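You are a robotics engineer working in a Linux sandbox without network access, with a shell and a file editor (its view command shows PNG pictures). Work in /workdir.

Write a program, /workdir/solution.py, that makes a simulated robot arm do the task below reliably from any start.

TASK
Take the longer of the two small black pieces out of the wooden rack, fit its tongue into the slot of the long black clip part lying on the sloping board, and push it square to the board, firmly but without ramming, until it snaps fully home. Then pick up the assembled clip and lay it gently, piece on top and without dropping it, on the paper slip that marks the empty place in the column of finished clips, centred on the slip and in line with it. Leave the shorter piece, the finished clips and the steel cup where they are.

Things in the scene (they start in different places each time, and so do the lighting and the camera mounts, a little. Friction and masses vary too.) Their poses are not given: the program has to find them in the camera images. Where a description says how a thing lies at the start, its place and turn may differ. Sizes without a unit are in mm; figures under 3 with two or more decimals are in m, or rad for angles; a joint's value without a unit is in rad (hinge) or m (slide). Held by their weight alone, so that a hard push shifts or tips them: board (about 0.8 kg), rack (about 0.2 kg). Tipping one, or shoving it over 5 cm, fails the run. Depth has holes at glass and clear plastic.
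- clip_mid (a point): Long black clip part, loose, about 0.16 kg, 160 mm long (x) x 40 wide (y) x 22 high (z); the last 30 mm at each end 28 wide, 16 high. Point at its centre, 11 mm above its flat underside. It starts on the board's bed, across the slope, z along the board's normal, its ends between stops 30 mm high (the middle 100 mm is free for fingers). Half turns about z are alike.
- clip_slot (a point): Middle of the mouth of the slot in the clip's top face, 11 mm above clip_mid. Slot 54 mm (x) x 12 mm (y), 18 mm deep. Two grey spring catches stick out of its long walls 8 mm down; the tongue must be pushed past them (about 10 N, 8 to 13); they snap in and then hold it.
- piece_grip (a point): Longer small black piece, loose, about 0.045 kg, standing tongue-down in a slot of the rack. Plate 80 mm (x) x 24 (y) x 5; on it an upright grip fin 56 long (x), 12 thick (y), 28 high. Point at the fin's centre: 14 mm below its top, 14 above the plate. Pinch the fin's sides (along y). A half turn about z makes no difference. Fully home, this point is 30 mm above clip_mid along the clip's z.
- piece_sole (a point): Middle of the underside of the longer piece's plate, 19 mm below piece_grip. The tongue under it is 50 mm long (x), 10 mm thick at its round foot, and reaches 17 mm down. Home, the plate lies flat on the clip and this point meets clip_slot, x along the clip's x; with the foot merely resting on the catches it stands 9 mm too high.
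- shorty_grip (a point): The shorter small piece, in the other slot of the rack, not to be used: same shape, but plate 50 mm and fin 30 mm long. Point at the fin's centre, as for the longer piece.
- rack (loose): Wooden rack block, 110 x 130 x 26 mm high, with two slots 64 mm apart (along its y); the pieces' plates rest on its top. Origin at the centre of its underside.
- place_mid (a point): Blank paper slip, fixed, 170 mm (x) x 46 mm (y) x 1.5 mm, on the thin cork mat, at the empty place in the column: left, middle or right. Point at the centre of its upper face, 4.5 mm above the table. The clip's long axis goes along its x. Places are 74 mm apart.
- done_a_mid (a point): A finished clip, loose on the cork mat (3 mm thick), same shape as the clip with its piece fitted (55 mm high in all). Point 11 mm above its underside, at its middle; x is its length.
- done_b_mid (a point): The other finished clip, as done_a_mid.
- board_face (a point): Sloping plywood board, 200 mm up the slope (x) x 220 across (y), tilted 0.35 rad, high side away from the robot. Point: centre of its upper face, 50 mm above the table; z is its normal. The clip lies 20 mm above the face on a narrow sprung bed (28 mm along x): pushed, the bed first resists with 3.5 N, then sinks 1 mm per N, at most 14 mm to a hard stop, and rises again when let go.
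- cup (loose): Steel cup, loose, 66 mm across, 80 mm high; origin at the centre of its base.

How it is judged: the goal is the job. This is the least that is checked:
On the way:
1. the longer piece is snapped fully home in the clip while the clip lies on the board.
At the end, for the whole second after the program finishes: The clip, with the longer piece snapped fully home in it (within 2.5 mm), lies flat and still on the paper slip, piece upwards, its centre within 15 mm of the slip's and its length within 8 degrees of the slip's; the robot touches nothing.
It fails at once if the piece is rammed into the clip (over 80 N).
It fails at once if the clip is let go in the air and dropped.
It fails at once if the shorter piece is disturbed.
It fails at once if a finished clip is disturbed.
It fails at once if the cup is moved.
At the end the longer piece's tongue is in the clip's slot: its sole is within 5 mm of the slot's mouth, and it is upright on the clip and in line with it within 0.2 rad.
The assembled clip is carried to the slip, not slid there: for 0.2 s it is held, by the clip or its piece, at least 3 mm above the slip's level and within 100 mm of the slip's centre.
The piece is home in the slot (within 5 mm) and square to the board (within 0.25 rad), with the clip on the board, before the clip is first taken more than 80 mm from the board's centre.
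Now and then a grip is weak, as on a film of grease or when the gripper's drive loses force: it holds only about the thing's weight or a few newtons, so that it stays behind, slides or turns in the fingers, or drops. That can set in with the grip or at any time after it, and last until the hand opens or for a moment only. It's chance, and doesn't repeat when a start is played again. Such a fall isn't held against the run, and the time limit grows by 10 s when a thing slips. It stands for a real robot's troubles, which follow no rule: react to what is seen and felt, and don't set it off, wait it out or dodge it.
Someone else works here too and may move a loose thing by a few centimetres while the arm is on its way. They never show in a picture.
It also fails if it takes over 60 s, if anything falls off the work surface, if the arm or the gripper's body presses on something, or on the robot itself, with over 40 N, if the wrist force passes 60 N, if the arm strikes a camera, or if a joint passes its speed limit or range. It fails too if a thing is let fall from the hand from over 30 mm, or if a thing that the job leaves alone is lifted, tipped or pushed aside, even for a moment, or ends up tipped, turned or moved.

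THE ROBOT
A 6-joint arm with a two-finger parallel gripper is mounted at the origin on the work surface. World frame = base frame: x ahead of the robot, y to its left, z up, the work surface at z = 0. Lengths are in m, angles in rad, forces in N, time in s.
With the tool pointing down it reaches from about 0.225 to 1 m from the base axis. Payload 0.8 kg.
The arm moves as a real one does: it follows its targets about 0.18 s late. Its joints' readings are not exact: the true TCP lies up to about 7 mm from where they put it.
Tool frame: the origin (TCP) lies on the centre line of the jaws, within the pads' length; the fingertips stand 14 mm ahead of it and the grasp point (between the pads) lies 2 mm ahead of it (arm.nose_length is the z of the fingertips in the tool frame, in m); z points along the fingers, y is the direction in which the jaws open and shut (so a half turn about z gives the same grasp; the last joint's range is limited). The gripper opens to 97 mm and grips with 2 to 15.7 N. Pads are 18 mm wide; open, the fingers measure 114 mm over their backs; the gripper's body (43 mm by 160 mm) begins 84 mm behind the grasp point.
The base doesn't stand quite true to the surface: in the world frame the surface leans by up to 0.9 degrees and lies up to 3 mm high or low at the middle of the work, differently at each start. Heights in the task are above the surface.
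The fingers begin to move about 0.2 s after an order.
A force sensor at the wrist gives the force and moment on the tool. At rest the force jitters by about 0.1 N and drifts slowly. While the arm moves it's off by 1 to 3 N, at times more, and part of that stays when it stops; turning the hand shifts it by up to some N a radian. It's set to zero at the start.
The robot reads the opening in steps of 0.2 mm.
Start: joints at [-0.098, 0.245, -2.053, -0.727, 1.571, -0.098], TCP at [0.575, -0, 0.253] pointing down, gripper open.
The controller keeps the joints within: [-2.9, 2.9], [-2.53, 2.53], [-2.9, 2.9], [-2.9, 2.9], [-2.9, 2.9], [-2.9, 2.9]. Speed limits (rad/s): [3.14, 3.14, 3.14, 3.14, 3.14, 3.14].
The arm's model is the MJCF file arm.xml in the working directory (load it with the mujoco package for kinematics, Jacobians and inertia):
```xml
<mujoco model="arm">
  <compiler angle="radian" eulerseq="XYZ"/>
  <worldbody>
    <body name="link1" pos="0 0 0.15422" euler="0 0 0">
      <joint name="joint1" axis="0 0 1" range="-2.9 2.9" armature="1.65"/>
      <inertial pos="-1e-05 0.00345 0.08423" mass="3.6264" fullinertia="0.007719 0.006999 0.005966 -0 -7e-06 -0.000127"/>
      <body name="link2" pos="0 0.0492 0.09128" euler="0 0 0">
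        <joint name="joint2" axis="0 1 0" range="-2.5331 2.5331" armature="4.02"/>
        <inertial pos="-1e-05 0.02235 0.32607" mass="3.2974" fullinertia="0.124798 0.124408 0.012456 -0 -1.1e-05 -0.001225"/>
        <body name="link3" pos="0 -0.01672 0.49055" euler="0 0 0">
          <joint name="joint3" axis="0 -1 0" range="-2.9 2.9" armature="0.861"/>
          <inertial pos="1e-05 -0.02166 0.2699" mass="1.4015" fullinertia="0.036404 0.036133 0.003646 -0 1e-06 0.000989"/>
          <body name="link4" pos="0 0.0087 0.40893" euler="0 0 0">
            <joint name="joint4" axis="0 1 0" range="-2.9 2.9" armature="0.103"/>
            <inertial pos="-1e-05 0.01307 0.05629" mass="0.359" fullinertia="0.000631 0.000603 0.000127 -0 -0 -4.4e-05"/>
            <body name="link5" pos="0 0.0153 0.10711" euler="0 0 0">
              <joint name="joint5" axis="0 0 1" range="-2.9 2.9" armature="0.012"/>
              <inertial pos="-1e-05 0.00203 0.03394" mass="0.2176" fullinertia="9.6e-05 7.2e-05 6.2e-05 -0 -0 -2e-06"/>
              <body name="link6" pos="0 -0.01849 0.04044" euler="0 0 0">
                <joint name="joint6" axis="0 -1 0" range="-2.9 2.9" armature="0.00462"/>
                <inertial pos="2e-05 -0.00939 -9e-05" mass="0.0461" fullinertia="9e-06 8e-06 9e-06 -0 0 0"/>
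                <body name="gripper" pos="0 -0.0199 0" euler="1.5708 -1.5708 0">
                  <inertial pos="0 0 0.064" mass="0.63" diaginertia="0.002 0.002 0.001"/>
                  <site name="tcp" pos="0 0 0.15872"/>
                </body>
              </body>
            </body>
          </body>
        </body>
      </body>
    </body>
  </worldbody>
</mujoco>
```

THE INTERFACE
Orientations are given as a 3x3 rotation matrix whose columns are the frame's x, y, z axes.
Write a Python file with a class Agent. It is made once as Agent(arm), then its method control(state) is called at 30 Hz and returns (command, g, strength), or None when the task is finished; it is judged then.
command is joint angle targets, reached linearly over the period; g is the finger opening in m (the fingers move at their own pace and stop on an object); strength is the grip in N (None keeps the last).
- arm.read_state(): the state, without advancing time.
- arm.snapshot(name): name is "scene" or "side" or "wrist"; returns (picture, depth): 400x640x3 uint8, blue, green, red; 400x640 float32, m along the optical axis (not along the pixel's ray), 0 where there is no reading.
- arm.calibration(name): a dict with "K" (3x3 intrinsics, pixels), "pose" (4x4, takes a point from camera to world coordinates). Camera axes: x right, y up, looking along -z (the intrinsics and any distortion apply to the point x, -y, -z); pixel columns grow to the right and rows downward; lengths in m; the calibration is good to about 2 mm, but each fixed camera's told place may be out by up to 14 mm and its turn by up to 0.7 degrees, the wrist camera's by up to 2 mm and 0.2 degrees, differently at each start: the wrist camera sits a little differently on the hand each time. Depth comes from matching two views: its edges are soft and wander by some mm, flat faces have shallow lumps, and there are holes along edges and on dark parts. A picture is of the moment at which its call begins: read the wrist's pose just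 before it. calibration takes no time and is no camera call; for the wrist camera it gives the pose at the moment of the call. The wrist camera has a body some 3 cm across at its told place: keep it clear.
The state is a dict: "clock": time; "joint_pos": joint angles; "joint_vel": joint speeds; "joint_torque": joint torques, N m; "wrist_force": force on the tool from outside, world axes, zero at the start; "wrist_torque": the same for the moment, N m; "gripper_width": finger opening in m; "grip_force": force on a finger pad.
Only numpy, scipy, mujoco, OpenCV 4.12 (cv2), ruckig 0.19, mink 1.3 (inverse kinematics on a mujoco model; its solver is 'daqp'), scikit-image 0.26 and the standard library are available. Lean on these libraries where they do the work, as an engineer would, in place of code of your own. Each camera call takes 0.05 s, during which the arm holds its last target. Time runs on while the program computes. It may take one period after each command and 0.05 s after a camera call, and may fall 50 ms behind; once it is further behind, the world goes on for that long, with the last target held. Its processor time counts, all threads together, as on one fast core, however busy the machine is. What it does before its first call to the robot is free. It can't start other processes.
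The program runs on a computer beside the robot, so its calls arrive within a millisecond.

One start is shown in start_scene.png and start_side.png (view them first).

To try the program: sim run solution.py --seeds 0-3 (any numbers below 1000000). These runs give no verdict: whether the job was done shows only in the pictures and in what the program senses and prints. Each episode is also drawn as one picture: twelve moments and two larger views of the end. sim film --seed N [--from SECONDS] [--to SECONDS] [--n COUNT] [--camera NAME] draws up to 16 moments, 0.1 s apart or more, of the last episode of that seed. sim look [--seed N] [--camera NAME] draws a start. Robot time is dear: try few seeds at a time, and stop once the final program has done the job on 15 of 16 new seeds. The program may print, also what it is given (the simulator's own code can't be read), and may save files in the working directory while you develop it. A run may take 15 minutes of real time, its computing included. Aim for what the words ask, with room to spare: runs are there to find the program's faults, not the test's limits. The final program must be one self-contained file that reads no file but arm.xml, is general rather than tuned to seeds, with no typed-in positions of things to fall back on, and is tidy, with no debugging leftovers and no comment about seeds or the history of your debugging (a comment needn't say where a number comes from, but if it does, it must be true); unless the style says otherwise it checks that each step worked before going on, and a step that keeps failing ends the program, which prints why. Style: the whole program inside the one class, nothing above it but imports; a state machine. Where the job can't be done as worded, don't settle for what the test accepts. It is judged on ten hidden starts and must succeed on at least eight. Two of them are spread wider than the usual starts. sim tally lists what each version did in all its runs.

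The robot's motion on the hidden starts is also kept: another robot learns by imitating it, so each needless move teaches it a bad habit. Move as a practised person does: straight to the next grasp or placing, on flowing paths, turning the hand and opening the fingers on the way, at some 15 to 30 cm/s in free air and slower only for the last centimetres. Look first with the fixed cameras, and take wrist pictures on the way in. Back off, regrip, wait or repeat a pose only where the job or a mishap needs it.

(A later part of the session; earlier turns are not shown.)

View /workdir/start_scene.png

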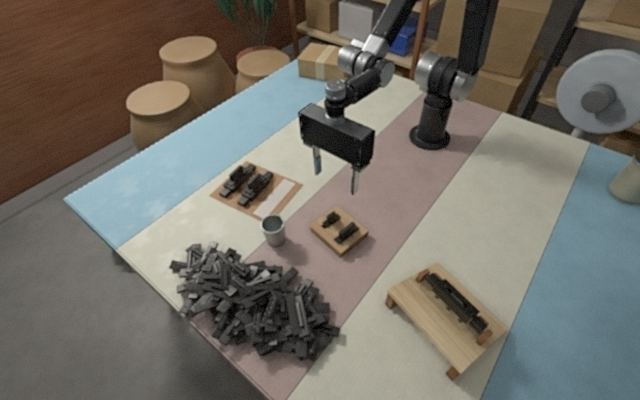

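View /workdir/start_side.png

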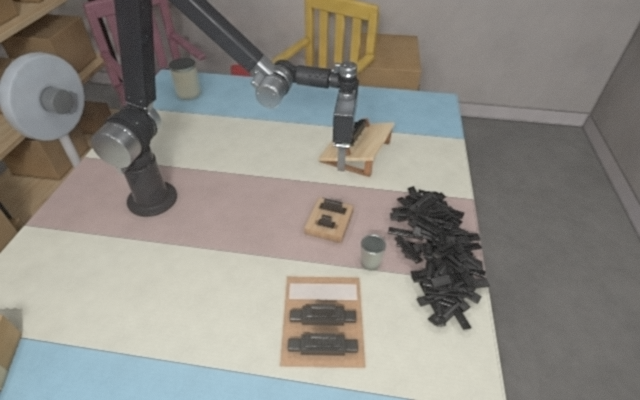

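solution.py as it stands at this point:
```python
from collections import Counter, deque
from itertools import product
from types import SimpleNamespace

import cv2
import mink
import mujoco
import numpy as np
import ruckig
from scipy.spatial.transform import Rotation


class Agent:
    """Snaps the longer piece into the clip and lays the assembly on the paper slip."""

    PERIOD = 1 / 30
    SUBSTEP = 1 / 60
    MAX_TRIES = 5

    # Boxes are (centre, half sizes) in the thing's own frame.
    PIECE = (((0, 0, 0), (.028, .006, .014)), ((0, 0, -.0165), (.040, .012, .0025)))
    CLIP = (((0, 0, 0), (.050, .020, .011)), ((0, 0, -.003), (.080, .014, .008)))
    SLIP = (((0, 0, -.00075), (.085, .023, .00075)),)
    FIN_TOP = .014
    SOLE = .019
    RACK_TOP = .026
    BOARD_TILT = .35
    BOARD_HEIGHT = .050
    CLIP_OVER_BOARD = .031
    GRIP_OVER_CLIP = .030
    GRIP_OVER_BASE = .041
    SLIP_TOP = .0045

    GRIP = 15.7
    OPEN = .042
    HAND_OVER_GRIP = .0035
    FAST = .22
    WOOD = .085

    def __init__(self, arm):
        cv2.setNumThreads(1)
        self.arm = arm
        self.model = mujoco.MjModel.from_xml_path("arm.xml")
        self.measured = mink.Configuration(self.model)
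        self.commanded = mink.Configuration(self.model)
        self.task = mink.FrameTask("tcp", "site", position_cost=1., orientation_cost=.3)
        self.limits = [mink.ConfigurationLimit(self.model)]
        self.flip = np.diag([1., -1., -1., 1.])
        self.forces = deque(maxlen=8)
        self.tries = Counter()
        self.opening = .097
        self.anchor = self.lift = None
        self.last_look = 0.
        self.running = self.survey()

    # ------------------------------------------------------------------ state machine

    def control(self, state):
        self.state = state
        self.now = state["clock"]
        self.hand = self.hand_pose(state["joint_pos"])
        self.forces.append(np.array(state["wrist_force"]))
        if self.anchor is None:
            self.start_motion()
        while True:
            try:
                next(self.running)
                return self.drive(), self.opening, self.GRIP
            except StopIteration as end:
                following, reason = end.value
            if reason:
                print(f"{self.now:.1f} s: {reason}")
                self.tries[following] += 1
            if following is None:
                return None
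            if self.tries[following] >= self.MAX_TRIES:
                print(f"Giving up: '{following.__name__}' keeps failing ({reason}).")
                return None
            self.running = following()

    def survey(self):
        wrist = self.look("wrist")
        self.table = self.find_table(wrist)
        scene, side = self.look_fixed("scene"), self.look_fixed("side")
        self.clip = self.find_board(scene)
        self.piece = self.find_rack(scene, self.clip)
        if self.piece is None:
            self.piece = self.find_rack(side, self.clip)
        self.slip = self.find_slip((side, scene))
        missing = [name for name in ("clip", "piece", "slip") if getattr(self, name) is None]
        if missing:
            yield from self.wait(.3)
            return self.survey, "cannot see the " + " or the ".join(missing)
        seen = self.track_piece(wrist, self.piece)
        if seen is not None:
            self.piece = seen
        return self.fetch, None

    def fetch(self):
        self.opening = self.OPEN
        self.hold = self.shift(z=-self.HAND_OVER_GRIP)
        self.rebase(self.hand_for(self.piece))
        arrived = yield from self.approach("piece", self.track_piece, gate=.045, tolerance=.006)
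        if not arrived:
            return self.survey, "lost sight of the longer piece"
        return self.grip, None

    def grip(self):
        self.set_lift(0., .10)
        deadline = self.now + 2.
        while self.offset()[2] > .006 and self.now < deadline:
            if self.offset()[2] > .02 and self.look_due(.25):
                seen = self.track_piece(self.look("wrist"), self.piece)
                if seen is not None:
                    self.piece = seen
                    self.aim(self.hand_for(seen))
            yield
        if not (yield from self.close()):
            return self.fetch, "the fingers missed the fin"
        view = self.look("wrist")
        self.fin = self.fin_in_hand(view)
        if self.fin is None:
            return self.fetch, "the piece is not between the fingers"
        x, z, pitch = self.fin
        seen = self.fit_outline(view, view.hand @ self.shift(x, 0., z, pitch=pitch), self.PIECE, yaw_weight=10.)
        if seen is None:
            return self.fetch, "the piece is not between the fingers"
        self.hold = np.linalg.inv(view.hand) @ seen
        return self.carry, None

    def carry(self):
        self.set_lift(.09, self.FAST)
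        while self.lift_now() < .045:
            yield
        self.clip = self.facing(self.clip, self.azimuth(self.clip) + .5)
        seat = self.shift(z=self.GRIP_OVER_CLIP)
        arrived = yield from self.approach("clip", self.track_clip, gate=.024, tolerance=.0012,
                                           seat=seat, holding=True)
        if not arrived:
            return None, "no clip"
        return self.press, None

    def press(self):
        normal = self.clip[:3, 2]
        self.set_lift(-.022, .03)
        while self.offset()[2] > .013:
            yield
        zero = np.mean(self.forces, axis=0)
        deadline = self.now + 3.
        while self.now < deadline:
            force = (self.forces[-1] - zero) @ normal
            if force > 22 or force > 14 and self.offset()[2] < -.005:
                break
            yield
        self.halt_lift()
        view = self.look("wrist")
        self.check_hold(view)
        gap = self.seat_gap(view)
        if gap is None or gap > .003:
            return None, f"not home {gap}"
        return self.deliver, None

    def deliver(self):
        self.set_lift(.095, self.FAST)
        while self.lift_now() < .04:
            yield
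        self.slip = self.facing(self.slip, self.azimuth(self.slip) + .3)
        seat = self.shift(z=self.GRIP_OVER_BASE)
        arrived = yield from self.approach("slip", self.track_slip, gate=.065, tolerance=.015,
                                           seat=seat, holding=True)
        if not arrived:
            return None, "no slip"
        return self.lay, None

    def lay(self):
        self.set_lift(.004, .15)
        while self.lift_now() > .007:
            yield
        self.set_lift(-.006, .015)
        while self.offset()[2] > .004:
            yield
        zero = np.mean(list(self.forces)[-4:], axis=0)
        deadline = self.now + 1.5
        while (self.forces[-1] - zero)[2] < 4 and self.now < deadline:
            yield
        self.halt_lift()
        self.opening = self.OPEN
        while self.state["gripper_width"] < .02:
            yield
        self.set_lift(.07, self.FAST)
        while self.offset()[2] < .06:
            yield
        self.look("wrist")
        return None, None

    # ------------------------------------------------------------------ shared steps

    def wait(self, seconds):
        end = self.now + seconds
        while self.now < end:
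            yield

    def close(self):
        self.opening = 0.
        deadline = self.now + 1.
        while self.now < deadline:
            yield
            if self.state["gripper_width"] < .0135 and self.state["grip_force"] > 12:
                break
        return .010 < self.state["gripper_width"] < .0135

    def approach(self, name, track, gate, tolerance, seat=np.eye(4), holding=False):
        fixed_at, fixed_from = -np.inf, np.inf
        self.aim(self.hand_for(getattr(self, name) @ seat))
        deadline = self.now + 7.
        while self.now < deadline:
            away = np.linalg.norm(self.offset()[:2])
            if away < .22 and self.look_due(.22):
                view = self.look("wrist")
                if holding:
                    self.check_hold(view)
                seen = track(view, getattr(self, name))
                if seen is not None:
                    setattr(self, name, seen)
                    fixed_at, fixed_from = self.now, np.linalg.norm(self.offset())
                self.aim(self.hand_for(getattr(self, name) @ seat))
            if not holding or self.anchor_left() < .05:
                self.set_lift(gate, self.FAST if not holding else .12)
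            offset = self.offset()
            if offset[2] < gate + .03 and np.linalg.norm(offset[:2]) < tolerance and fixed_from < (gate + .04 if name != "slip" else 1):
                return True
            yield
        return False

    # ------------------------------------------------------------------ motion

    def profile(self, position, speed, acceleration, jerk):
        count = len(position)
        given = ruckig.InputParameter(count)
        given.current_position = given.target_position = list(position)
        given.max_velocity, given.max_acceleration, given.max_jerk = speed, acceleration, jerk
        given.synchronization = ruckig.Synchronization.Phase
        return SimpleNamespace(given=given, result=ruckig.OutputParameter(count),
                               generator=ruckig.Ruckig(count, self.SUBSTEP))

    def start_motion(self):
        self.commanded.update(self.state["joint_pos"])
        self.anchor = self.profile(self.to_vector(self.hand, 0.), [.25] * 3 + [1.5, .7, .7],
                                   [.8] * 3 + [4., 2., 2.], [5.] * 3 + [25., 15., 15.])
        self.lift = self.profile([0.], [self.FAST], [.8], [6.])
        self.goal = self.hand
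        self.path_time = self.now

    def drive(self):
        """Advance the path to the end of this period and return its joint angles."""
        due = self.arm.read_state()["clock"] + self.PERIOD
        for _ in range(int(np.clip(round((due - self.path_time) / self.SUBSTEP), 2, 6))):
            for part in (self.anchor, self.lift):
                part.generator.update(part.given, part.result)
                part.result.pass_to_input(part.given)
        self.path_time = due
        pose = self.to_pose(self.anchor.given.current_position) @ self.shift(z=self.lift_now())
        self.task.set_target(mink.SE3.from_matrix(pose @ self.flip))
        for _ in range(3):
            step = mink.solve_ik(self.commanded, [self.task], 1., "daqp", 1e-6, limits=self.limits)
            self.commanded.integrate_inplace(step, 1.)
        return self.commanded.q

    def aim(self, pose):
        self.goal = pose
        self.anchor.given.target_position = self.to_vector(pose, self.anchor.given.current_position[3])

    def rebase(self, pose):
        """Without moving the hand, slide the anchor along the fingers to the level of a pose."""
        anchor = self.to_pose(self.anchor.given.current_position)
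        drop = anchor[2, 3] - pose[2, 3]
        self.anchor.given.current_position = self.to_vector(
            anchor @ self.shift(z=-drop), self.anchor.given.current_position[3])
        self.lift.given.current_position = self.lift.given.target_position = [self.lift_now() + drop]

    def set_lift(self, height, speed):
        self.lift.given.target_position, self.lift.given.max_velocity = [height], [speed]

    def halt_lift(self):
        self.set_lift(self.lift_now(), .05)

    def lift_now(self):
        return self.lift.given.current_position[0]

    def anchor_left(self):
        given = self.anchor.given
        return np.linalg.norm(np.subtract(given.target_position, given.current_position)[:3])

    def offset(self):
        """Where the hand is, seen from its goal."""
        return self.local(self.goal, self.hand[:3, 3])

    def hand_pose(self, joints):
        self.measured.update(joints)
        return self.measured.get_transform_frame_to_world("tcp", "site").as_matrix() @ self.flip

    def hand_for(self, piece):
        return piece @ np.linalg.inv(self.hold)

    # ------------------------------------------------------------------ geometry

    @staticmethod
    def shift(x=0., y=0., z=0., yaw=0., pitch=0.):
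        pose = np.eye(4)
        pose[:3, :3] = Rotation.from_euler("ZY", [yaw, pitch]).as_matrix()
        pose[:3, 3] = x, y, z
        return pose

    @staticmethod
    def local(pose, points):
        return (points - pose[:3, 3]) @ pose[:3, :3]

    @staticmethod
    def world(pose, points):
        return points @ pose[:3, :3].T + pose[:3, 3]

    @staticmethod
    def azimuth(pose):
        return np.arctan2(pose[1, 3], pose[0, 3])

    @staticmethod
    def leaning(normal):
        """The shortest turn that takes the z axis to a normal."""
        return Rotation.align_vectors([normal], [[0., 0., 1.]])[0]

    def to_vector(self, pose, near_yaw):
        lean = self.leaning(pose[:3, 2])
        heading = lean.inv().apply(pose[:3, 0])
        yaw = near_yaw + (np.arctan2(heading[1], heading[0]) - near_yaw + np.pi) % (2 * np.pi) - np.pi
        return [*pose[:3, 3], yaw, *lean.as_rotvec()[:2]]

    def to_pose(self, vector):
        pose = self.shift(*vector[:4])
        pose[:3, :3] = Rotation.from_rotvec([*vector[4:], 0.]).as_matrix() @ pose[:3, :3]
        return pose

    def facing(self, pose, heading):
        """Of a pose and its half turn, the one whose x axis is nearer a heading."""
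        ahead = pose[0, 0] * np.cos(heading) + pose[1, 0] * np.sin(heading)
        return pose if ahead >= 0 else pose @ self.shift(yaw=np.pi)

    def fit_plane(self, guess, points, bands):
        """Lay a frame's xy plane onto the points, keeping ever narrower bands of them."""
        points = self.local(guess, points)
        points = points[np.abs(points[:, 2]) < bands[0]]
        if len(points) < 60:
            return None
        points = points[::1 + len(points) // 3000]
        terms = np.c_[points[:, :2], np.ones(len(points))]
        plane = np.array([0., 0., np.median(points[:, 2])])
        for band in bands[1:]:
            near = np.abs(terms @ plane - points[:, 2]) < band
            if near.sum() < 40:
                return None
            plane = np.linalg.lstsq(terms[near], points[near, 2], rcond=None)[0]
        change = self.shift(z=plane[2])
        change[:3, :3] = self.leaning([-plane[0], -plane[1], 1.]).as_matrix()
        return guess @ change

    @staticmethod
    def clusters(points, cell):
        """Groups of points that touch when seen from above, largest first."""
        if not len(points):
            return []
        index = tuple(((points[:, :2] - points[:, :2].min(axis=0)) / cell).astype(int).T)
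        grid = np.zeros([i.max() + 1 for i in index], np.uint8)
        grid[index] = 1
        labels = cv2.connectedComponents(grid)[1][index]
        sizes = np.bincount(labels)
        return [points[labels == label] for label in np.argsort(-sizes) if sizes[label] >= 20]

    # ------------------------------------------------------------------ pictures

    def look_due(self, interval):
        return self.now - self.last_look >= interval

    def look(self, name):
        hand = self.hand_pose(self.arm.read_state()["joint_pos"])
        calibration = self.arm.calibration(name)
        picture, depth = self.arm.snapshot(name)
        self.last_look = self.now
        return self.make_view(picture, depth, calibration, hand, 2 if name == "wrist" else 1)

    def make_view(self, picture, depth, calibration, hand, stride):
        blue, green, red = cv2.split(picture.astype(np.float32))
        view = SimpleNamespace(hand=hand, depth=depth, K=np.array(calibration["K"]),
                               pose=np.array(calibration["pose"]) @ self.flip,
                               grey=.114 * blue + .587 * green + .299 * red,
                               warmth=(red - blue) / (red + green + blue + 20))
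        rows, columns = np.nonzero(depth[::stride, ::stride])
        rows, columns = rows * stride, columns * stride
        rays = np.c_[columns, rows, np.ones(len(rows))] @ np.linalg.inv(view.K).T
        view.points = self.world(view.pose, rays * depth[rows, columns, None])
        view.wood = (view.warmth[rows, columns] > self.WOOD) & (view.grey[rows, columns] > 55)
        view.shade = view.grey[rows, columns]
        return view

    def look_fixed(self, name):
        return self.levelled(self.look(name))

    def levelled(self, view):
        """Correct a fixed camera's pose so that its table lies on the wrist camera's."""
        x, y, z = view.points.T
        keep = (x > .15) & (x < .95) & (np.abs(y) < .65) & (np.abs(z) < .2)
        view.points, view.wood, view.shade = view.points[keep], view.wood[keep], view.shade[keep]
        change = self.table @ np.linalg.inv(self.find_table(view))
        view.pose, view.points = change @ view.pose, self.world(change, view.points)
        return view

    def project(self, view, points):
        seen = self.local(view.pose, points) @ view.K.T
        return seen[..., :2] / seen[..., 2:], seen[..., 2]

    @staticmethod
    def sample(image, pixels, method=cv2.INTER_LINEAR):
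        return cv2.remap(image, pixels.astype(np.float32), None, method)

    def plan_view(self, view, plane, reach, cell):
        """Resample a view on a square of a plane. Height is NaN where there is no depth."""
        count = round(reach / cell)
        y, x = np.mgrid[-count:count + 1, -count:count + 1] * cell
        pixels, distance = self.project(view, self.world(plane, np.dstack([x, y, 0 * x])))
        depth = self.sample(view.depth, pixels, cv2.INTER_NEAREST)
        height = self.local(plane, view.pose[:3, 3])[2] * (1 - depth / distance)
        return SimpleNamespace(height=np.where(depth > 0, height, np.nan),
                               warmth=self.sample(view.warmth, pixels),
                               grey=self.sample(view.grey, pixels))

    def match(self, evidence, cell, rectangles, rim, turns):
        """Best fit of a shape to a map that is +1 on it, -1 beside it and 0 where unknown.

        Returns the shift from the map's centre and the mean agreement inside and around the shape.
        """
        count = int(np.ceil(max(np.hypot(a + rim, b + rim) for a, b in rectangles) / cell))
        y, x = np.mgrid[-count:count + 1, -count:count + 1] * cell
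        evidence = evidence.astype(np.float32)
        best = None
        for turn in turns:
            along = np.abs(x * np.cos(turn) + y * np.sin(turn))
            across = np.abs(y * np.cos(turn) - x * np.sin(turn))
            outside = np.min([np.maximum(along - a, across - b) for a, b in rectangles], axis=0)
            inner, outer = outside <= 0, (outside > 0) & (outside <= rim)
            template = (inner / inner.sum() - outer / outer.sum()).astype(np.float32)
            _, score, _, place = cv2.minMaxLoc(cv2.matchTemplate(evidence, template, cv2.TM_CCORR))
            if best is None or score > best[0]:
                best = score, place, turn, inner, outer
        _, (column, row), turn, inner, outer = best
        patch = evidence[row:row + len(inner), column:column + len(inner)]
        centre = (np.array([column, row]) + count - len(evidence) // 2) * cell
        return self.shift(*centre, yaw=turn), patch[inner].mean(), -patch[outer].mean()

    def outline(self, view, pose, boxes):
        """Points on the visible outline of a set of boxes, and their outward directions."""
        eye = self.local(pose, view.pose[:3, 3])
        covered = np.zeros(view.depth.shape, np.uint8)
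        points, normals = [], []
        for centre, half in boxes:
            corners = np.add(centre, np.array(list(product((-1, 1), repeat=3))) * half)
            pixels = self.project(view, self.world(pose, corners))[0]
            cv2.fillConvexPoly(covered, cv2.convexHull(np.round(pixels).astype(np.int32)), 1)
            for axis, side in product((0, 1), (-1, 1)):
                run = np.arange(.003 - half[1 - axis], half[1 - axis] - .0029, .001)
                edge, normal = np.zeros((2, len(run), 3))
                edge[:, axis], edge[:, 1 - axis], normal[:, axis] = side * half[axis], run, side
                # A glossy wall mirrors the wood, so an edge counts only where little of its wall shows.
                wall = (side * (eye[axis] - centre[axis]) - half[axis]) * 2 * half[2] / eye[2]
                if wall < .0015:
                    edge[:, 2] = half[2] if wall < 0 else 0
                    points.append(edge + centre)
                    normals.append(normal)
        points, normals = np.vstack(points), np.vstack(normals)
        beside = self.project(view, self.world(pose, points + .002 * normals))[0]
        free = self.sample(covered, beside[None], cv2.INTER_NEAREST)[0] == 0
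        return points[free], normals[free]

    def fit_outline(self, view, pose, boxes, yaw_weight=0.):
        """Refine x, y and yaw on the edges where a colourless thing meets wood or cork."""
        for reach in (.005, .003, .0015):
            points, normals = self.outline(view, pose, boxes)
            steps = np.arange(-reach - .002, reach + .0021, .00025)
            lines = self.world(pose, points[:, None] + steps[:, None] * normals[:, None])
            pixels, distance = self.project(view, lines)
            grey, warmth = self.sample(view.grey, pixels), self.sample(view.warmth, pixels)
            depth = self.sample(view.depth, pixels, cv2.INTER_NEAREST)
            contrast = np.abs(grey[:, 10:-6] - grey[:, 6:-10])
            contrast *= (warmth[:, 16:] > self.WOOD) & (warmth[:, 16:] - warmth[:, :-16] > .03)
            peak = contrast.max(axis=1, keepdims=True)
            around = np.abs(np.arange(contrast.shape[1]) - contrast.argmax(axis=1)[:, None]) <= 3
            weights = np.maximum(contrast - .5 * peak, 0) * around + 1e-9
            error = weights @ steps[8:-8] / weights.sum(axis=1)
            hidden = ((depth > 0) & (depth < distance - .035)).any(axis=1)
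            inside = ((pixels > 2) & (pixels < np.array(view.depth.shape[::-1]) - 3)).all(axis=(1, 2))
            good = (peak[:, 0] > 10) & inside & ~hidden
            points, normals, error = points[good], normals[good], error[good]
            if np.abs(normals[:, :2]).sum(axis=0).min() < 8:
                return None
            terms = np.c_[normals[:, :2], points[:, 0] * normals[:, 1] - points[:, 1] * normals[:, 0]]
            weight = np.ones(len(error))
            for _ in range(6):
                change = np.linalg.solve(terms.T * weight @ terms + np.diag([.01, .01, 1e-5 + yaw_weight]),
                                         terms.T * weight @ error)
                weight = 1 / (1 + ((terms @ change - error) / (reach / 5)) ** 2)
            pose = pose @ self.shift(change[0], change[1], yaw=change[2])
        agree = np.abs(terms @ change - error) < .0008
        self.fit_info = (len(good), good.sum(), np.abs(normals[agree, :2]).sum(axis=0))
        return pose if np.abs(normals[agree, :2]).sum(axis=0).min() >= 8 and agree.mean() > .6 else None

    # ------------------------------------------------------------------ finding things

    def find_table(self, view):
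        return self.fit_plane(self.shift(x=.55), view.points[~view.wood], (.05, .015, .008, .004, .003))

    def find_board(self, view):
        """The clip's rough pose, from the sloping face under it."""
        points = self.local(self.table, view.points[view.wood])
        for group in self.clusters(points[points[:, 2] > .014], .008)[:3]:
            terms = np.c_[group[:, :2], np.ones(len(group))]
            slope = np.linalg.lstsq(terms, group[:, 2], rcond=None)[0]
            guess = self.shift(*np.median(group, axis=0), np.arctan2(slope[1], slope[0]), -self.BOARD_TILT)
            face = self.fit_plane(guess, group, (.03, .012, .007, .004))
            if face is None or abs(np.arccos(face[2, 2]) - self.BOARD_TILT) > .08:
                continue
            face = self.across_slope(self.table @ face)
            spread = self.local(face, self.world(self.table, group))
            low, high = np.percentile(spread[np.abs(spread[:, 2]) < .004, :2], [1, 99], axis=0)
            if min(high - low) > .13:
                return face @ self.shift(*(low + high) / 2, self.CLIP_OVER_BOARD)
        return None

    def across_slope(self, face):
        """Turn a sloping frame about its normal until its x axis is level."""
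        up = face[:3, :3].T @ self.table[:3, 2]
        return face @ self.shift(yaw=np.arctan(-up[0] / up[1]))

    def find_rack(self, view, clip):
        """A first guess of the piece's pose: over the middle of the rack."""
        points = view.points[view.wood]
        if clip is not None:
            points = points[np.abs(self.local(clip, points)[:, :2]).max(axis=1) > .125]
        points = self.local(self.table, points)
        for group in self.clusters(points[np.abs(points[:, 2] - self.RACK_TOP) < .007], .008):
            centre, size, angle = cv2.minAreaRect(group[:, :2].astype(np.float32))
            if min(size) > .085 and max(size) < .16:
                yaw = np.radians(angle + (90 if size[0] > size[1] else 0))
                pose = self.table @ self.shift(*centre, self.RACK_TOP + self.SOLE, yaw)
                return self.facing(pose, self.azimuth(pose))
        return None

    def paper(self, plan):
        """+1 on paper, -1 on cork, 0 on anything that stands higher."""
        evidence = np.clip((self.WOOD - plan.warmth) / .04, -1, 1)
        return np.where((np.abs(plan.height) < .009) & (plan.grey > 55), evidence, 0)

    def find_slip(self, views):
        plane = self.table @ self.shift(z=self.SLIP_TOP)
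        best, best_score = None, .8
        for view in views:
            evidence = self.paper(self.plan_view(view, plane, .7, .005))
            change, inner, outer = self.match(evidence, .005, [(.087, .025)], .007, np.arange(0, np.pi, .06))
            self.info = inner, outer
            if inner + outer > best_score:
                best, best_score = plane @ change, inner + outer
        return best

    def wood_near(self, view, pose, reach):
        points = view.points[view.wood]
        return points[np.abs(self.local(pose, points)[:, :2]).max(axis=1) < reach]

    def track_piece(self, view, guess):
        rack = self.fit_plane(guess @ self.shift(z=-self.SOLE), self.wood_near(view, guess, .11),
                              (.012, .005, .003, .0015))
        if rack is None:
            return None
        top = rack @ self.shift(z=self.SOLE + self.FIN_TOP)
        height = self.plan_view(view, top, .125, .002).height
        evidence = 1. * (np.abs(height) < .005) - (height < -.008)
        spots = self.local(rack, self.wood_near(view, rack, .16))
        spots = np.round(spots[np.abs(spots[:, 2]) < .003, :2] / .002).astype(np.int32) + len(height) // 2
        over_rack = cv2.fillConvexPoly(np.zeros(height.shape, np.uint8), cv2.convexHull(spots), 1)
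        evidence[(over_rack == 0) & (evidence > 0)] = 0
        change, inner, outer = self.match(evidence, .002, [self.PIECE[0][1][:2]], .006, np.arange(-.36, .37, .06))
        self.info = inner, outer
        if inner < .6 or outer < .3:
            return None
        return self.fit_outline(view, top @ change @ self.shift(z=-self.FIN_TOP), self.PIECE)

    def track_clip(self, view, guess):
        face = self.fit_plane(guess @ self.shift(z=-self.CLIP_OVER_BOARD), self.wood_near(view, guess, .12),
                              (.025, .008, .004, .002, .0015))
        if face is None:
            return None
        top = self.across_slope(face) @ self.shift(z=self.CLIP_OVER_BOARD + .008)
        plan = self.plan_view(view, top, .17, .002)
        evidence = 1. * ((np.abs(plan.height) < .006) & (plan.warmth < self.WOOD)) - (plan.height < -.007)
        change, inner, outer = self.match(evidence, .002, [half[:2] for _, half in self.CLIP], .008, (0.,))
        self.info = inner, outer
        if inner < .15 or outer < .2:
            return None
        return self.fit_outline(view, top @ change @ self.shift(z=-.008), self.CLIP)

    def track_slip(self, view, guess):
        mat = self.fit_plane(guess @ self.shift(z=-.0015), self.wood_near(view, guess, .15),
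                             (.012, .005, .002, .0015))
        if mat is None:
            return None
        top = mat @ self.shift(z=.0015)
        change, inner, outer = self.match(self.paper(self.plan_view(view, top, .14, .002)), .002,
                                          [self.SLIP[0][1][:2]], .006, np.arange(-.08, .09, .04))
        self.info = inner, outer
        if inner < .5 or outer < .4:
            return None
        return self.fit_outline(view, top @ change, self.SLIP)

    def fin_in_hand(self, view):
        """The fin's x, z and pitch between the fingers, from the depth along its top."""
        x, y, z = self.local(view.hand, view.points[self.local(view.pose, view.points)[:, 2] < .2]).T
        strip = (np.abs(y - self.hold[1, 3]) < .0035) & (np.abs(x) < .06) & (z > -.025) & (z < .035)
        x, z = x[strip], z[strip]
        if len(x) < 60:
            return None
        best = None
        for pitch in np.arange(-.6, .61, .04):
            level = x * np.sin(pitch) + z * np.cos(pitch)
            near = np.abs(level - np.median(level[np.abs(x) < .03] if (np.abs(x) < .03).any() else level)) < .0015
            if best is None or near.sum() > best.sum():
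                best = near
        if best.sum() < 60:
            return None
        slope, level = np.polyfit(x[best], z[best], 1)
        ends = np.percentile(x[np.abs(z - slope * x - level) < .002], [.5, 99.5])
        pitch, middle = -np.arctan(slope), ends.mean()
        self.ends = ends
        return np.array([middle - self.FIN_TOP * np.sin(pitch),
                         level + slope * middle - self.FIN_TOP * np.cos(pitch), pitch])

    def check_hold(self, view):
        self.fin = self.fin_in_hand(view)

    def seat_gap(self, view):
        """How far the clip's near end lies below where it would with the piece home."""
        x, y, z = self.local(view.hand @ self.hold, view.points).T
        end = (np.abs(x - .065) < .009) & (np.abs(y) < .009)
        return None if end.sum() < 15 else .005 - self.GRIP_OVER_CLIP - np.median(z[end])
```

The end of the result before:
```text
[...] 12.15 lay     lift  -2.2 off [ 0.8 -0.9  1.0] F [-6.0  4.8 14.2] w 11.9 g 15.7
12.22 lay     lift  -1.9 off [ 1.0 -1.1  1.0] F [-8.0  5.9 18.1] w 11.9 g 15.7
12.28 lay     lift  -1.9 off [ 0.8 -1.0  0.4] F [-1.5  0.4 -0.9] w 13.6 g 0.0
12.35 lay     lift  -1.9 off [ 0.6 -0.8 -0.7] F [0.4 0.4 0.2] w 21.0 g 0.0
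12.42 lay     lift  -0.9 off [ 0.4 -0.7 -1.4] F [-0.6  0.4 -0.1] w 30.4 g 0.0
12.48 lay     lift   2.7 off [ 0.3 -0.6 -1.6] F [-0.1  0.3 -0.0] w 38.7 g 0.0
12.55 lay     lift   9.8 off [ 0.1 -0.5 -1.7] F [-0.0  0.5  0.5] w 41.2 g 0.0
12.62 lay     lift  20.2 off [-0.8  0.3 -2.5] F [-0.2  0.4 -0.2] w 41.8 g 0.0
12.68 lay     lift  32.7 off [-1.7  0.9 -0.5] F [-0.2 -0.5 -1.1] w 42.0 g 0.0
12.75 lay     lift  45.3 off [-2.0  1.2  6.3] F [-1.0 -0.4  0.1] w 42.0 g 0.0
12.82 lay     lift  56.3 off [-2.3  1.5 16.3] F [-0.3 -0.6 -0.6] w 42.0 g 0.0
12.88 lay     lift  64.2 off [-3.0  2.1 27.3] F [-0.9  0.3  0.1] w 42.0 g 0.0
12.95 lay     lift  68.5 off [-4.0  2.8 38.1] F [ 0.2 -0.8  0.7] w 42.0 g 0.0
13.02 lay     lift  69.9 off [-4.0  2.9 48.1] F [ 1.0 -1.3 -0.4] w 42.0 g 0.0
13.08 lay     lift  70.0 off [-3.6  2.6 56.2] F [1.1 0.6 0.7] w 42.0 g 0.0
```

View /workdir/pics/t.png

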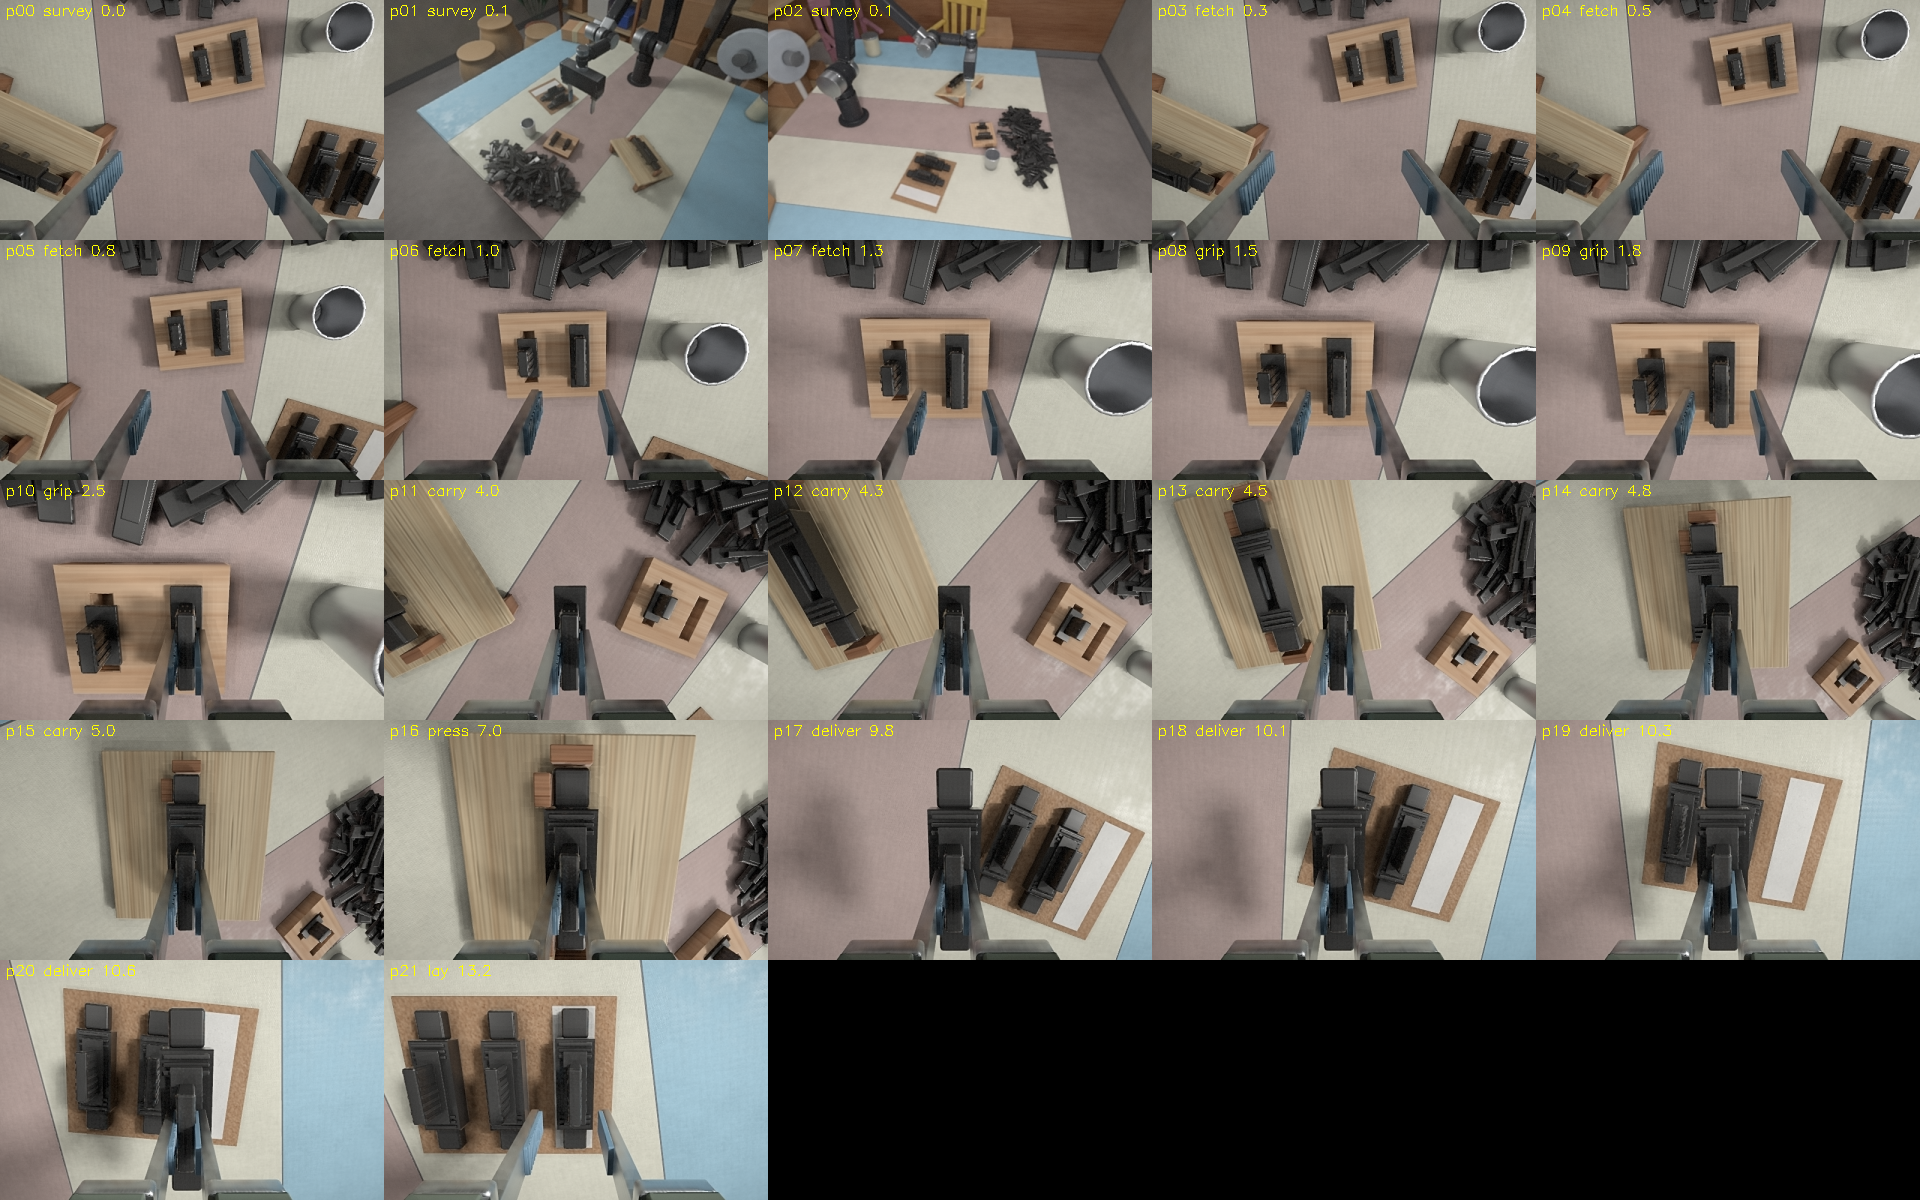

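```bash
cd /workdir; python - <<'E'
s=open('solution.py').read()
a=s.index("    def fetch(self):");b=s.index("    # ------------------------------------------------------------------ motion")
s=s[:a]+'''    def fetch(self):
        self.opening = self.OPEN
        self.hold = self.shift(z=-self.HAND_OVER_GRIP)
        self.rebase(self.hand_for(self.piece))
        trouble = yield from self.approach("piece", self.track_piece, np.eye(4), gate=.04, margin=.006,
                                           speed=self.FAST, slow_from=.012, creep=.07, end=0., lead=1.)
        if trouble:
            return self.survey, trouble
        return self.grip, None

    def grip(self):
        yield from self.until(lambda: self.offset()[2] < .009, 1.5)
        if not (yield from self.close()):
            return self.fetch, "the fingers missed the fin"
        view = self.look("wrist")
        self.fin = self.fin_in_hand(view)
        if self.fin is None:
            return self.fetch, "the piece is not between the fingers"
        x, z, pitch = self.fin
        seen = self.fit_outline(view, view.hand @ self.shift(x, 0., z, pitch=pitch), self.PIECE, yaw_weight=10.)
        if seen is None:
            return self.fetch, "the piece is not between the fingers"
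        self.hold = np.linalg.inv(view.hand) @ seen
        return self.carry, None

    def carry(self):
        self.set_lift(.09, self.FAST)
        yield from self.until(lambda: self.lift_now() > .04, 1.)
        self.clip = self.facing(self.clip, self.azimuth(self.clip) + .5)
        trouble = yield from self.approach("clip", self.track_clip, self.shift(z=self.GRIP_OVER_CLIP), gate=.024,
                                           margin=.0025, speed=.13, slow_from=.022, creep=.035, end=-.012, lead=.04)
        if trouble:
            return self.lost, trouble
        return self.press, None

    def press(self):
        yield from self.until(lambda: self.offset()[2] < .016, 1.)
        zero = np.mean(self.forces, axis=0)

        def push():
            return (self.forces[-1] - zero) @ self.clip[:3, 2]

        self.descend(.035, slow_from=-.010, creep=.010, end=-.022)
        yield from self.until(lambda: push() > 22 or push() > 13.5 and self.offset()[2] < -.005, 2.5)
        self.set_lift(self.lift_now(), .035)
        view = self.look("wrist")
        self.check_hold(view)
        gap = self.seat_gap(view)
        if gap is None or gap > .003:
            return self.lost, f"not home {gap}"
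        return self.deliver, None

    def deliver(self):
        self.set_lift(.095, self.FAST)
        yield from self.until(lambda: self.lift_now() > .035, 1.)
        self.slip = self.facing(self.slip, self.azimuth(self.slip) + .3)
        trouble = yield from self.approach("slip", self.track_slip, self.shift(z=self.GRIP_OVER_BASE), gate=.065,
                                           margin=.012, speed=.17, slow_from=.003, creep=.008, end=-.007, lead=.05)
        if trouble:
            return self.lost, trouble
        return self.lay, None

    def lay(self):
        yield from self.until(lambda: self.offset()[2] < .0045, 2.)
        zero = np.median(self.forces, axis=0)
        yield from self.until(lambda: (self.forces[-1] - zero)[2] > 3, 1.8)
        self.set_lift(self.offset()[2], .03)
        self.opening = self.OPEN
        yield from self.until(lambda: self.state["gripper_width"] > .013, 1.)
        self.set_lift(.07, self.FAST)
        yield from self.until(lambda: self.offset()[2] > .06, 1.5)
        self.look("wrist")
        return None, None

    def lost(self):
        self.set_lift(.16, self.FAST)
        self.aim(self.to_pose(self.anchor.given.current_position))
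        self.opening = .09
        yield from self.wait(1.3)
        for n in ("wrist", "scene", "side"):
            self.look(n)
        return None, None

    # ------------------------------------------------------------------ shared steps

    def wait(self, seconds):
        yield from self.until(lambda: False, seconds)

    def until(self, condition, seconds):
        deadline = self.now + seconds
        while not condition():
            if self.now > deadline:
                return False
            yield
        return True

    def close(self):
        self.opening = 0.
        yield from self.until(lambda: self.state["gripper_width"] < .0135 and self.state["grip_force"] > 12, 1.)
        return .010 < self.state["gripper_width"] < .0135

    def approach(self, name, track, seat, gate, margin, speed, slow_from, creep, end, lead):
        holding = self.opening == 0
        steady = passing = False
        self.aim(self.hand_for(getattr(self, name) @ seat))
        deadline = self.now + 7.
        while self.now < deadline:
            if holding and self.state["gripper_width"] < .009:
                return "it slipped out of the fingers"
            offset = self.offset()
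            away = np.linalg.norm(offset[:2])
            if away < .19 and self.look_due(.22) and not (name == "slip" and steady and away < .03):
                view = self.look("wrist")
                if holding:
                    self.check_hold(view)
                seen = track(view, getattr(self, name))
                if seen is not None:
                    steady = np.linalg.norm(self.local(seen, getattr(self, name)[:3, 3])) < margin
                    setattr(self, name, seen)
                self.aim(self.hand_for(getattr(self, name) @ seat))
            if steady and self.anchor_left() < margin and away < margin + .15 * max(offset[2] - gate, 0) + (.003 if passing else .001):
                if not passing:
                    self.descend(speed, slow_from, creep, end)
                passing = True
                if offset[2] < gate:
                    return None
            elif self.anchor_left() < lead:
                passing = False
                self.set_lift(gate, speed)
            yield
        return f"cannot line up with the {name}"

'''+s[b:]
s=s.replace('''        self.lift.given.target_position, self.lift.given.max_velocity = [height], [speed]

    def halt_lift(self):
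        self.set_lift(self.lift_now(), .05)
''','''        given = self.lift.given
        given.target_position, given.target_velocity = [height], [0.]
        given.max_velocity = [max(speed, abs(given.current_velocity[0]))]
        self.final_descent = None

    def descend(self, speed, slow_from, creep, end):
        """Go down briskly, pass one height at a creeping speed and keep that to the end."""
        if self.lift_now() < slow_from + .0015:
            self.set_lift(end, creep)
        else:
            self.set_lift(slow_from, speed)
            self.lift.given.target_velocity = [-creep]
            self.final_descent = slow_from, end, creep
''')
s=s.replace('''                part.result.pass_to_input(part.given)
''','''                part.result.pass_to_input(part.given)
            if self.final_descent and self.lift_now() <= self.final_descent[0]:
                self.set_lift(*self.final_descent[1:])
''')
s=s.replace("self.anchor = self.lift = None","self.anchor = self.lift = self.final_descent = None")
s=s.replace('''            peak = contrast.max''','''            contrast *= (depth - distance)[:, :-16] < .004
            peak = contrast.max''').replace("for reach in (.005, .003, .0015)","for reach in (.004, .0025, .0015)")
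open('solution.py','w').write(s)
s=open('dev.py').read()
s=s.replace("        print(D,","""        gf=[(l['st']['clock'],l['st']['grip_force']) for l in s.log if l['g']==0 and l['name']!='grip' and l['st']['grip_force']<14]
        if gf: print('weak %.1f-%.1f min %.1f'%(gf[0][0],gf[-1][0],min(g for _,g in gf)))
        F=np.array([r for t,i,n,r in s.ev if n=='fin_in_hand' and r is not None])
        if len(F): print('fin range',np.round(F.min(0)*1e3,1),np.round(F.max(0)*1e3,1),'gap',[r and round(r*1e3,1) for t,i,n,r in s.ev if n=='seat_gap'])
        print(D,""")
open('dev.py','w').write(s)
E
OMP_NUM_THREADS=1 OPENBLAS_NUM_THREADS=1 python off.py | grep -e ' board' | cut -c1-130;  sim run dev.py --seeds 2-9
```

```text
p14 board 8ms None [-14.8  27.3] None (array([-1. , -1.3, 28.1]), array([-27.3,  26. ]))
p15 board 8ms None [-16.7  28.2] None (array([-1.4, -1.3, 25.1]), array([-28.1,  25.9]))
p16 board 9ms None [ 0.  21.7] None (array([-1.2, -1.4, 29.7]), array([-27.4,  25.9]))
p17 board 12ms [ 537.4  232.8   74.9 1366.1  -88.9 -316.1] [52.4 44.9] (260, 99, array([23., 59.])) (array([-1.2, -1.4, 26.5]), ar
p18 board 12ms None [71.6 84.9] (206, 206, array([23., 97.])) (array([-1.2, -1.3, 28.2]), array([-27.6,  26.1]))
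p19 board 12ms [ 539.1  230.7   74.8 1331.   -92.8 -317.1] [47.3 63.4] (200, 158, array([ 21., 124.])) (array([-1.3, -1.4, 25. ]),
p20 board_still 13ms [ 539.2  229.9   74.8 1333.2  -94.5 -317.6] [25.2 53.4] (339, 159, array([ 17., 137.])) (array([-1.1, -1.3, 2
p21 board_still 14ms [ 539.6  230.2   75.4 1334.8  -94.1 -317.2] [22.7 60.6] (335, 152, array([ 22., 124.])) (array([-1.2, -1.3, 2
p14 board 8ms None [-3.4 40.8] None (array([-0.9, -1.8, 23.8]), array([-27.7,  26.5]))
p15 board 8ms None [12.1 27.2] None (array([-1.1, -1.8, 25.2]), array([-27.8,  26.4]))
p16 board 8ms None [10.3 49.7] None (array([-1.1, -1.8, 24.3]), array([-27.9,  26.4]))
p17 board 9ms None [59.9 58.6] None (array([-1.1, -1.8, 25.2]), array([-27.9,  26.3]))
p18 board 12ms [ 515.7  362.5   75.2 1873.9   92.6 -316.2] [65.6 66.5] (205, 167, array([ 23., 101.])) (array([-1.1, -1.8, 23.5]),
p19 board 11ms [ 516.7  361.3   75.3 1872.1   90.7 -317. ] [47.1 68.6] (204, 157, array([ 22., 112.])) (array([-1. , -1.8, 21.6]),
p20 board 12ms [ 517.3  361.3   75.5 1874.5   89.5 -318.3] [27.5 56.2] (340, 169, array([ 17., 144.])) (array([-1.1, -1.8, 20.7]),
p21 board_still 12ms [ 517.3  361.4   75.5 1874.    89.  -319.2] [21.5 57.4] (343, 154, array([ 18., 127.])) (array([-1.2, -1.8, 2
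p22 board_still 12ms [ 517.5  361.8   76.1 1876.6   89.2 -318.8] [20.8 60.7] (340, 139, array([ 15., 109.])) (array([-1.2, -1.8, 1
seed 2: ran (12.88 s, 0.12 s of it while the program computed)
  peaks (forces smoothed over 0.04 s; joint_speed as a share of its limit): {'wrist_N': 11.11, 'joint_speed': 0.22}
  printed:
    fin range [ 0.2 -3.8 -0.2] [ 1.2 -3.3  4. ] gap [np.float64(-0.3)]
    runs/4486815240 fetch@0.0 grip@1.4 carry@2.1 press@5.4 deliver@6.3 lay@9.5
seed 3: ran (13.22 s, 0.12 s of it while the program computed)
  peaks (forces smoothed over 0.04 s; joint_speed as a share of its limit): {'wrist_N': 14.8, 'joint_speed': 0.25}
  printed:
    fin range [-0.4 -4.2  0.3] [-0.  -1.6  5.8] gap [np.float64(-2.4)]
    runs/4484728852 fetch@0.0 grip@1.4 carry@2.1 press@4.7 deliver@6.1 lay@9.6
seed 4: ran (12.86 s, 0.12 s of it while the program computed)
  peaks (forces smoothed over 0.04 s; joint_speed as a share of its limit): {'wrist_N': 15.96, 'joint_speed': 0.38}
  printed:
    fin range [-0.7 -3.4 -0.6] [ 0.2 -2.9  5.1] gap [np.float64(-0.3)]
    runs/4482728402 fetch@0.0 grip@1.5 carry@2.3 press@5.0 deliver@6.4 lay@9.6
seed 5: ran (14.25 s, 0.12 s of it while the program computed)
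  peaks (forces smoothed over 0.04 s; joint_speed as a share of its limit): {'wrist_N': 14.06, 'joint_speed': 0.25}
  printed:
    fin range [ 0.3 -3.5 -2.4] [ 1.3 -0.8  3.7] gap [np.float64(-2.4)]
    runs/4485479853 fetch@0.0 grip@1.4 carry@2.1 press@4.9 deliver@6.7 lay@10.6
seed 6: ran (13.25 s, 0.1 s of it while the program computed)
  peaks (forces smoothed over 0.04 s; joint_speed as a share of its limit): {'wrist_N': 14.12, 'joint_speed': 0.39}
  printed:
    fin range [ 0.6 -3.5 -0.2] [ 1.4 -3.1 10.1] gap [np.float64(-0.1)]
    runs/4497249785 fetch@0.0 grip@1.5 carry@2.3 press@5.0 deliver@6.2 lay@9.9
seed 7: ran (12.67 s, 0.1 s of it while the program computed)
  peaks (forces smoothed over 0.04 s; joint_speed as a share of its limit): {'wrist_N': 15.47, 'joint_speed': 0.2}
  printed:
    fin range [ 0.4 -3.8  2.9] [ 1.1 -3.5  9.9] gap [np.float64(0.1)]
    runs/4498697416 fetch@0.0 grip@1.4 carry@2.1 press@4.7 deliver@6.0 lay@9.3
seed 8: ran (12.8 s, 0.12 s of it while the program computed)
  peaks (forces smoothed over 0.04 s; joint_speed as a share of its limit): {'wrist_N': 15.36, 'joint_speed': 0.42}
  printed:
    fin range [-0.4 -4.2  0.2] [ 0.3 -3.7  6.2] gap [np.float64(-0.4)]
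    runs/4503365452 fetch@0.0 grip@1.5 carry@2.3 press@5.1 deliver@6.4 lay@9.4
seed 9: ran (14.15 s, 0.12 s of it while the program computed)
  peaks (forces smoothed over 0.04 s; joint_speed as a share of its limit): {'wrist_N': 14.49, 'joint_speed': 0.26}
  printed:
    fin range [ 0.2 -3.4 -1.3] [ 1.2 -2.7  2.4] gap [np.float64(-0.4)]
    runs/4503904509 fetch@0.0 grip@1.4 carry@2.1 press@5.2 deliver@6.6 lay@10.8
seed 2 drawn, picture: /workdir/pics/film_20_2.png
seed 3 drawn, picture: /workdir/pics/film_20_3.png
seed 4 drawn, picture: /workdir/pics/film_20_4.png
seed 5 drawn, picture: /workdir/pics/film_20_5.png
seed 6 drawn, picture: /workdir/pics/film_20_6.png
seed 7 drawn, picture: /workdir/pics/film_20_7.png
seed 8 drawn, picture: /workdir/pics/film_20_8.png
seed 9 drawn, picture: /workdir/pics/film_20_9.png
8 run
```

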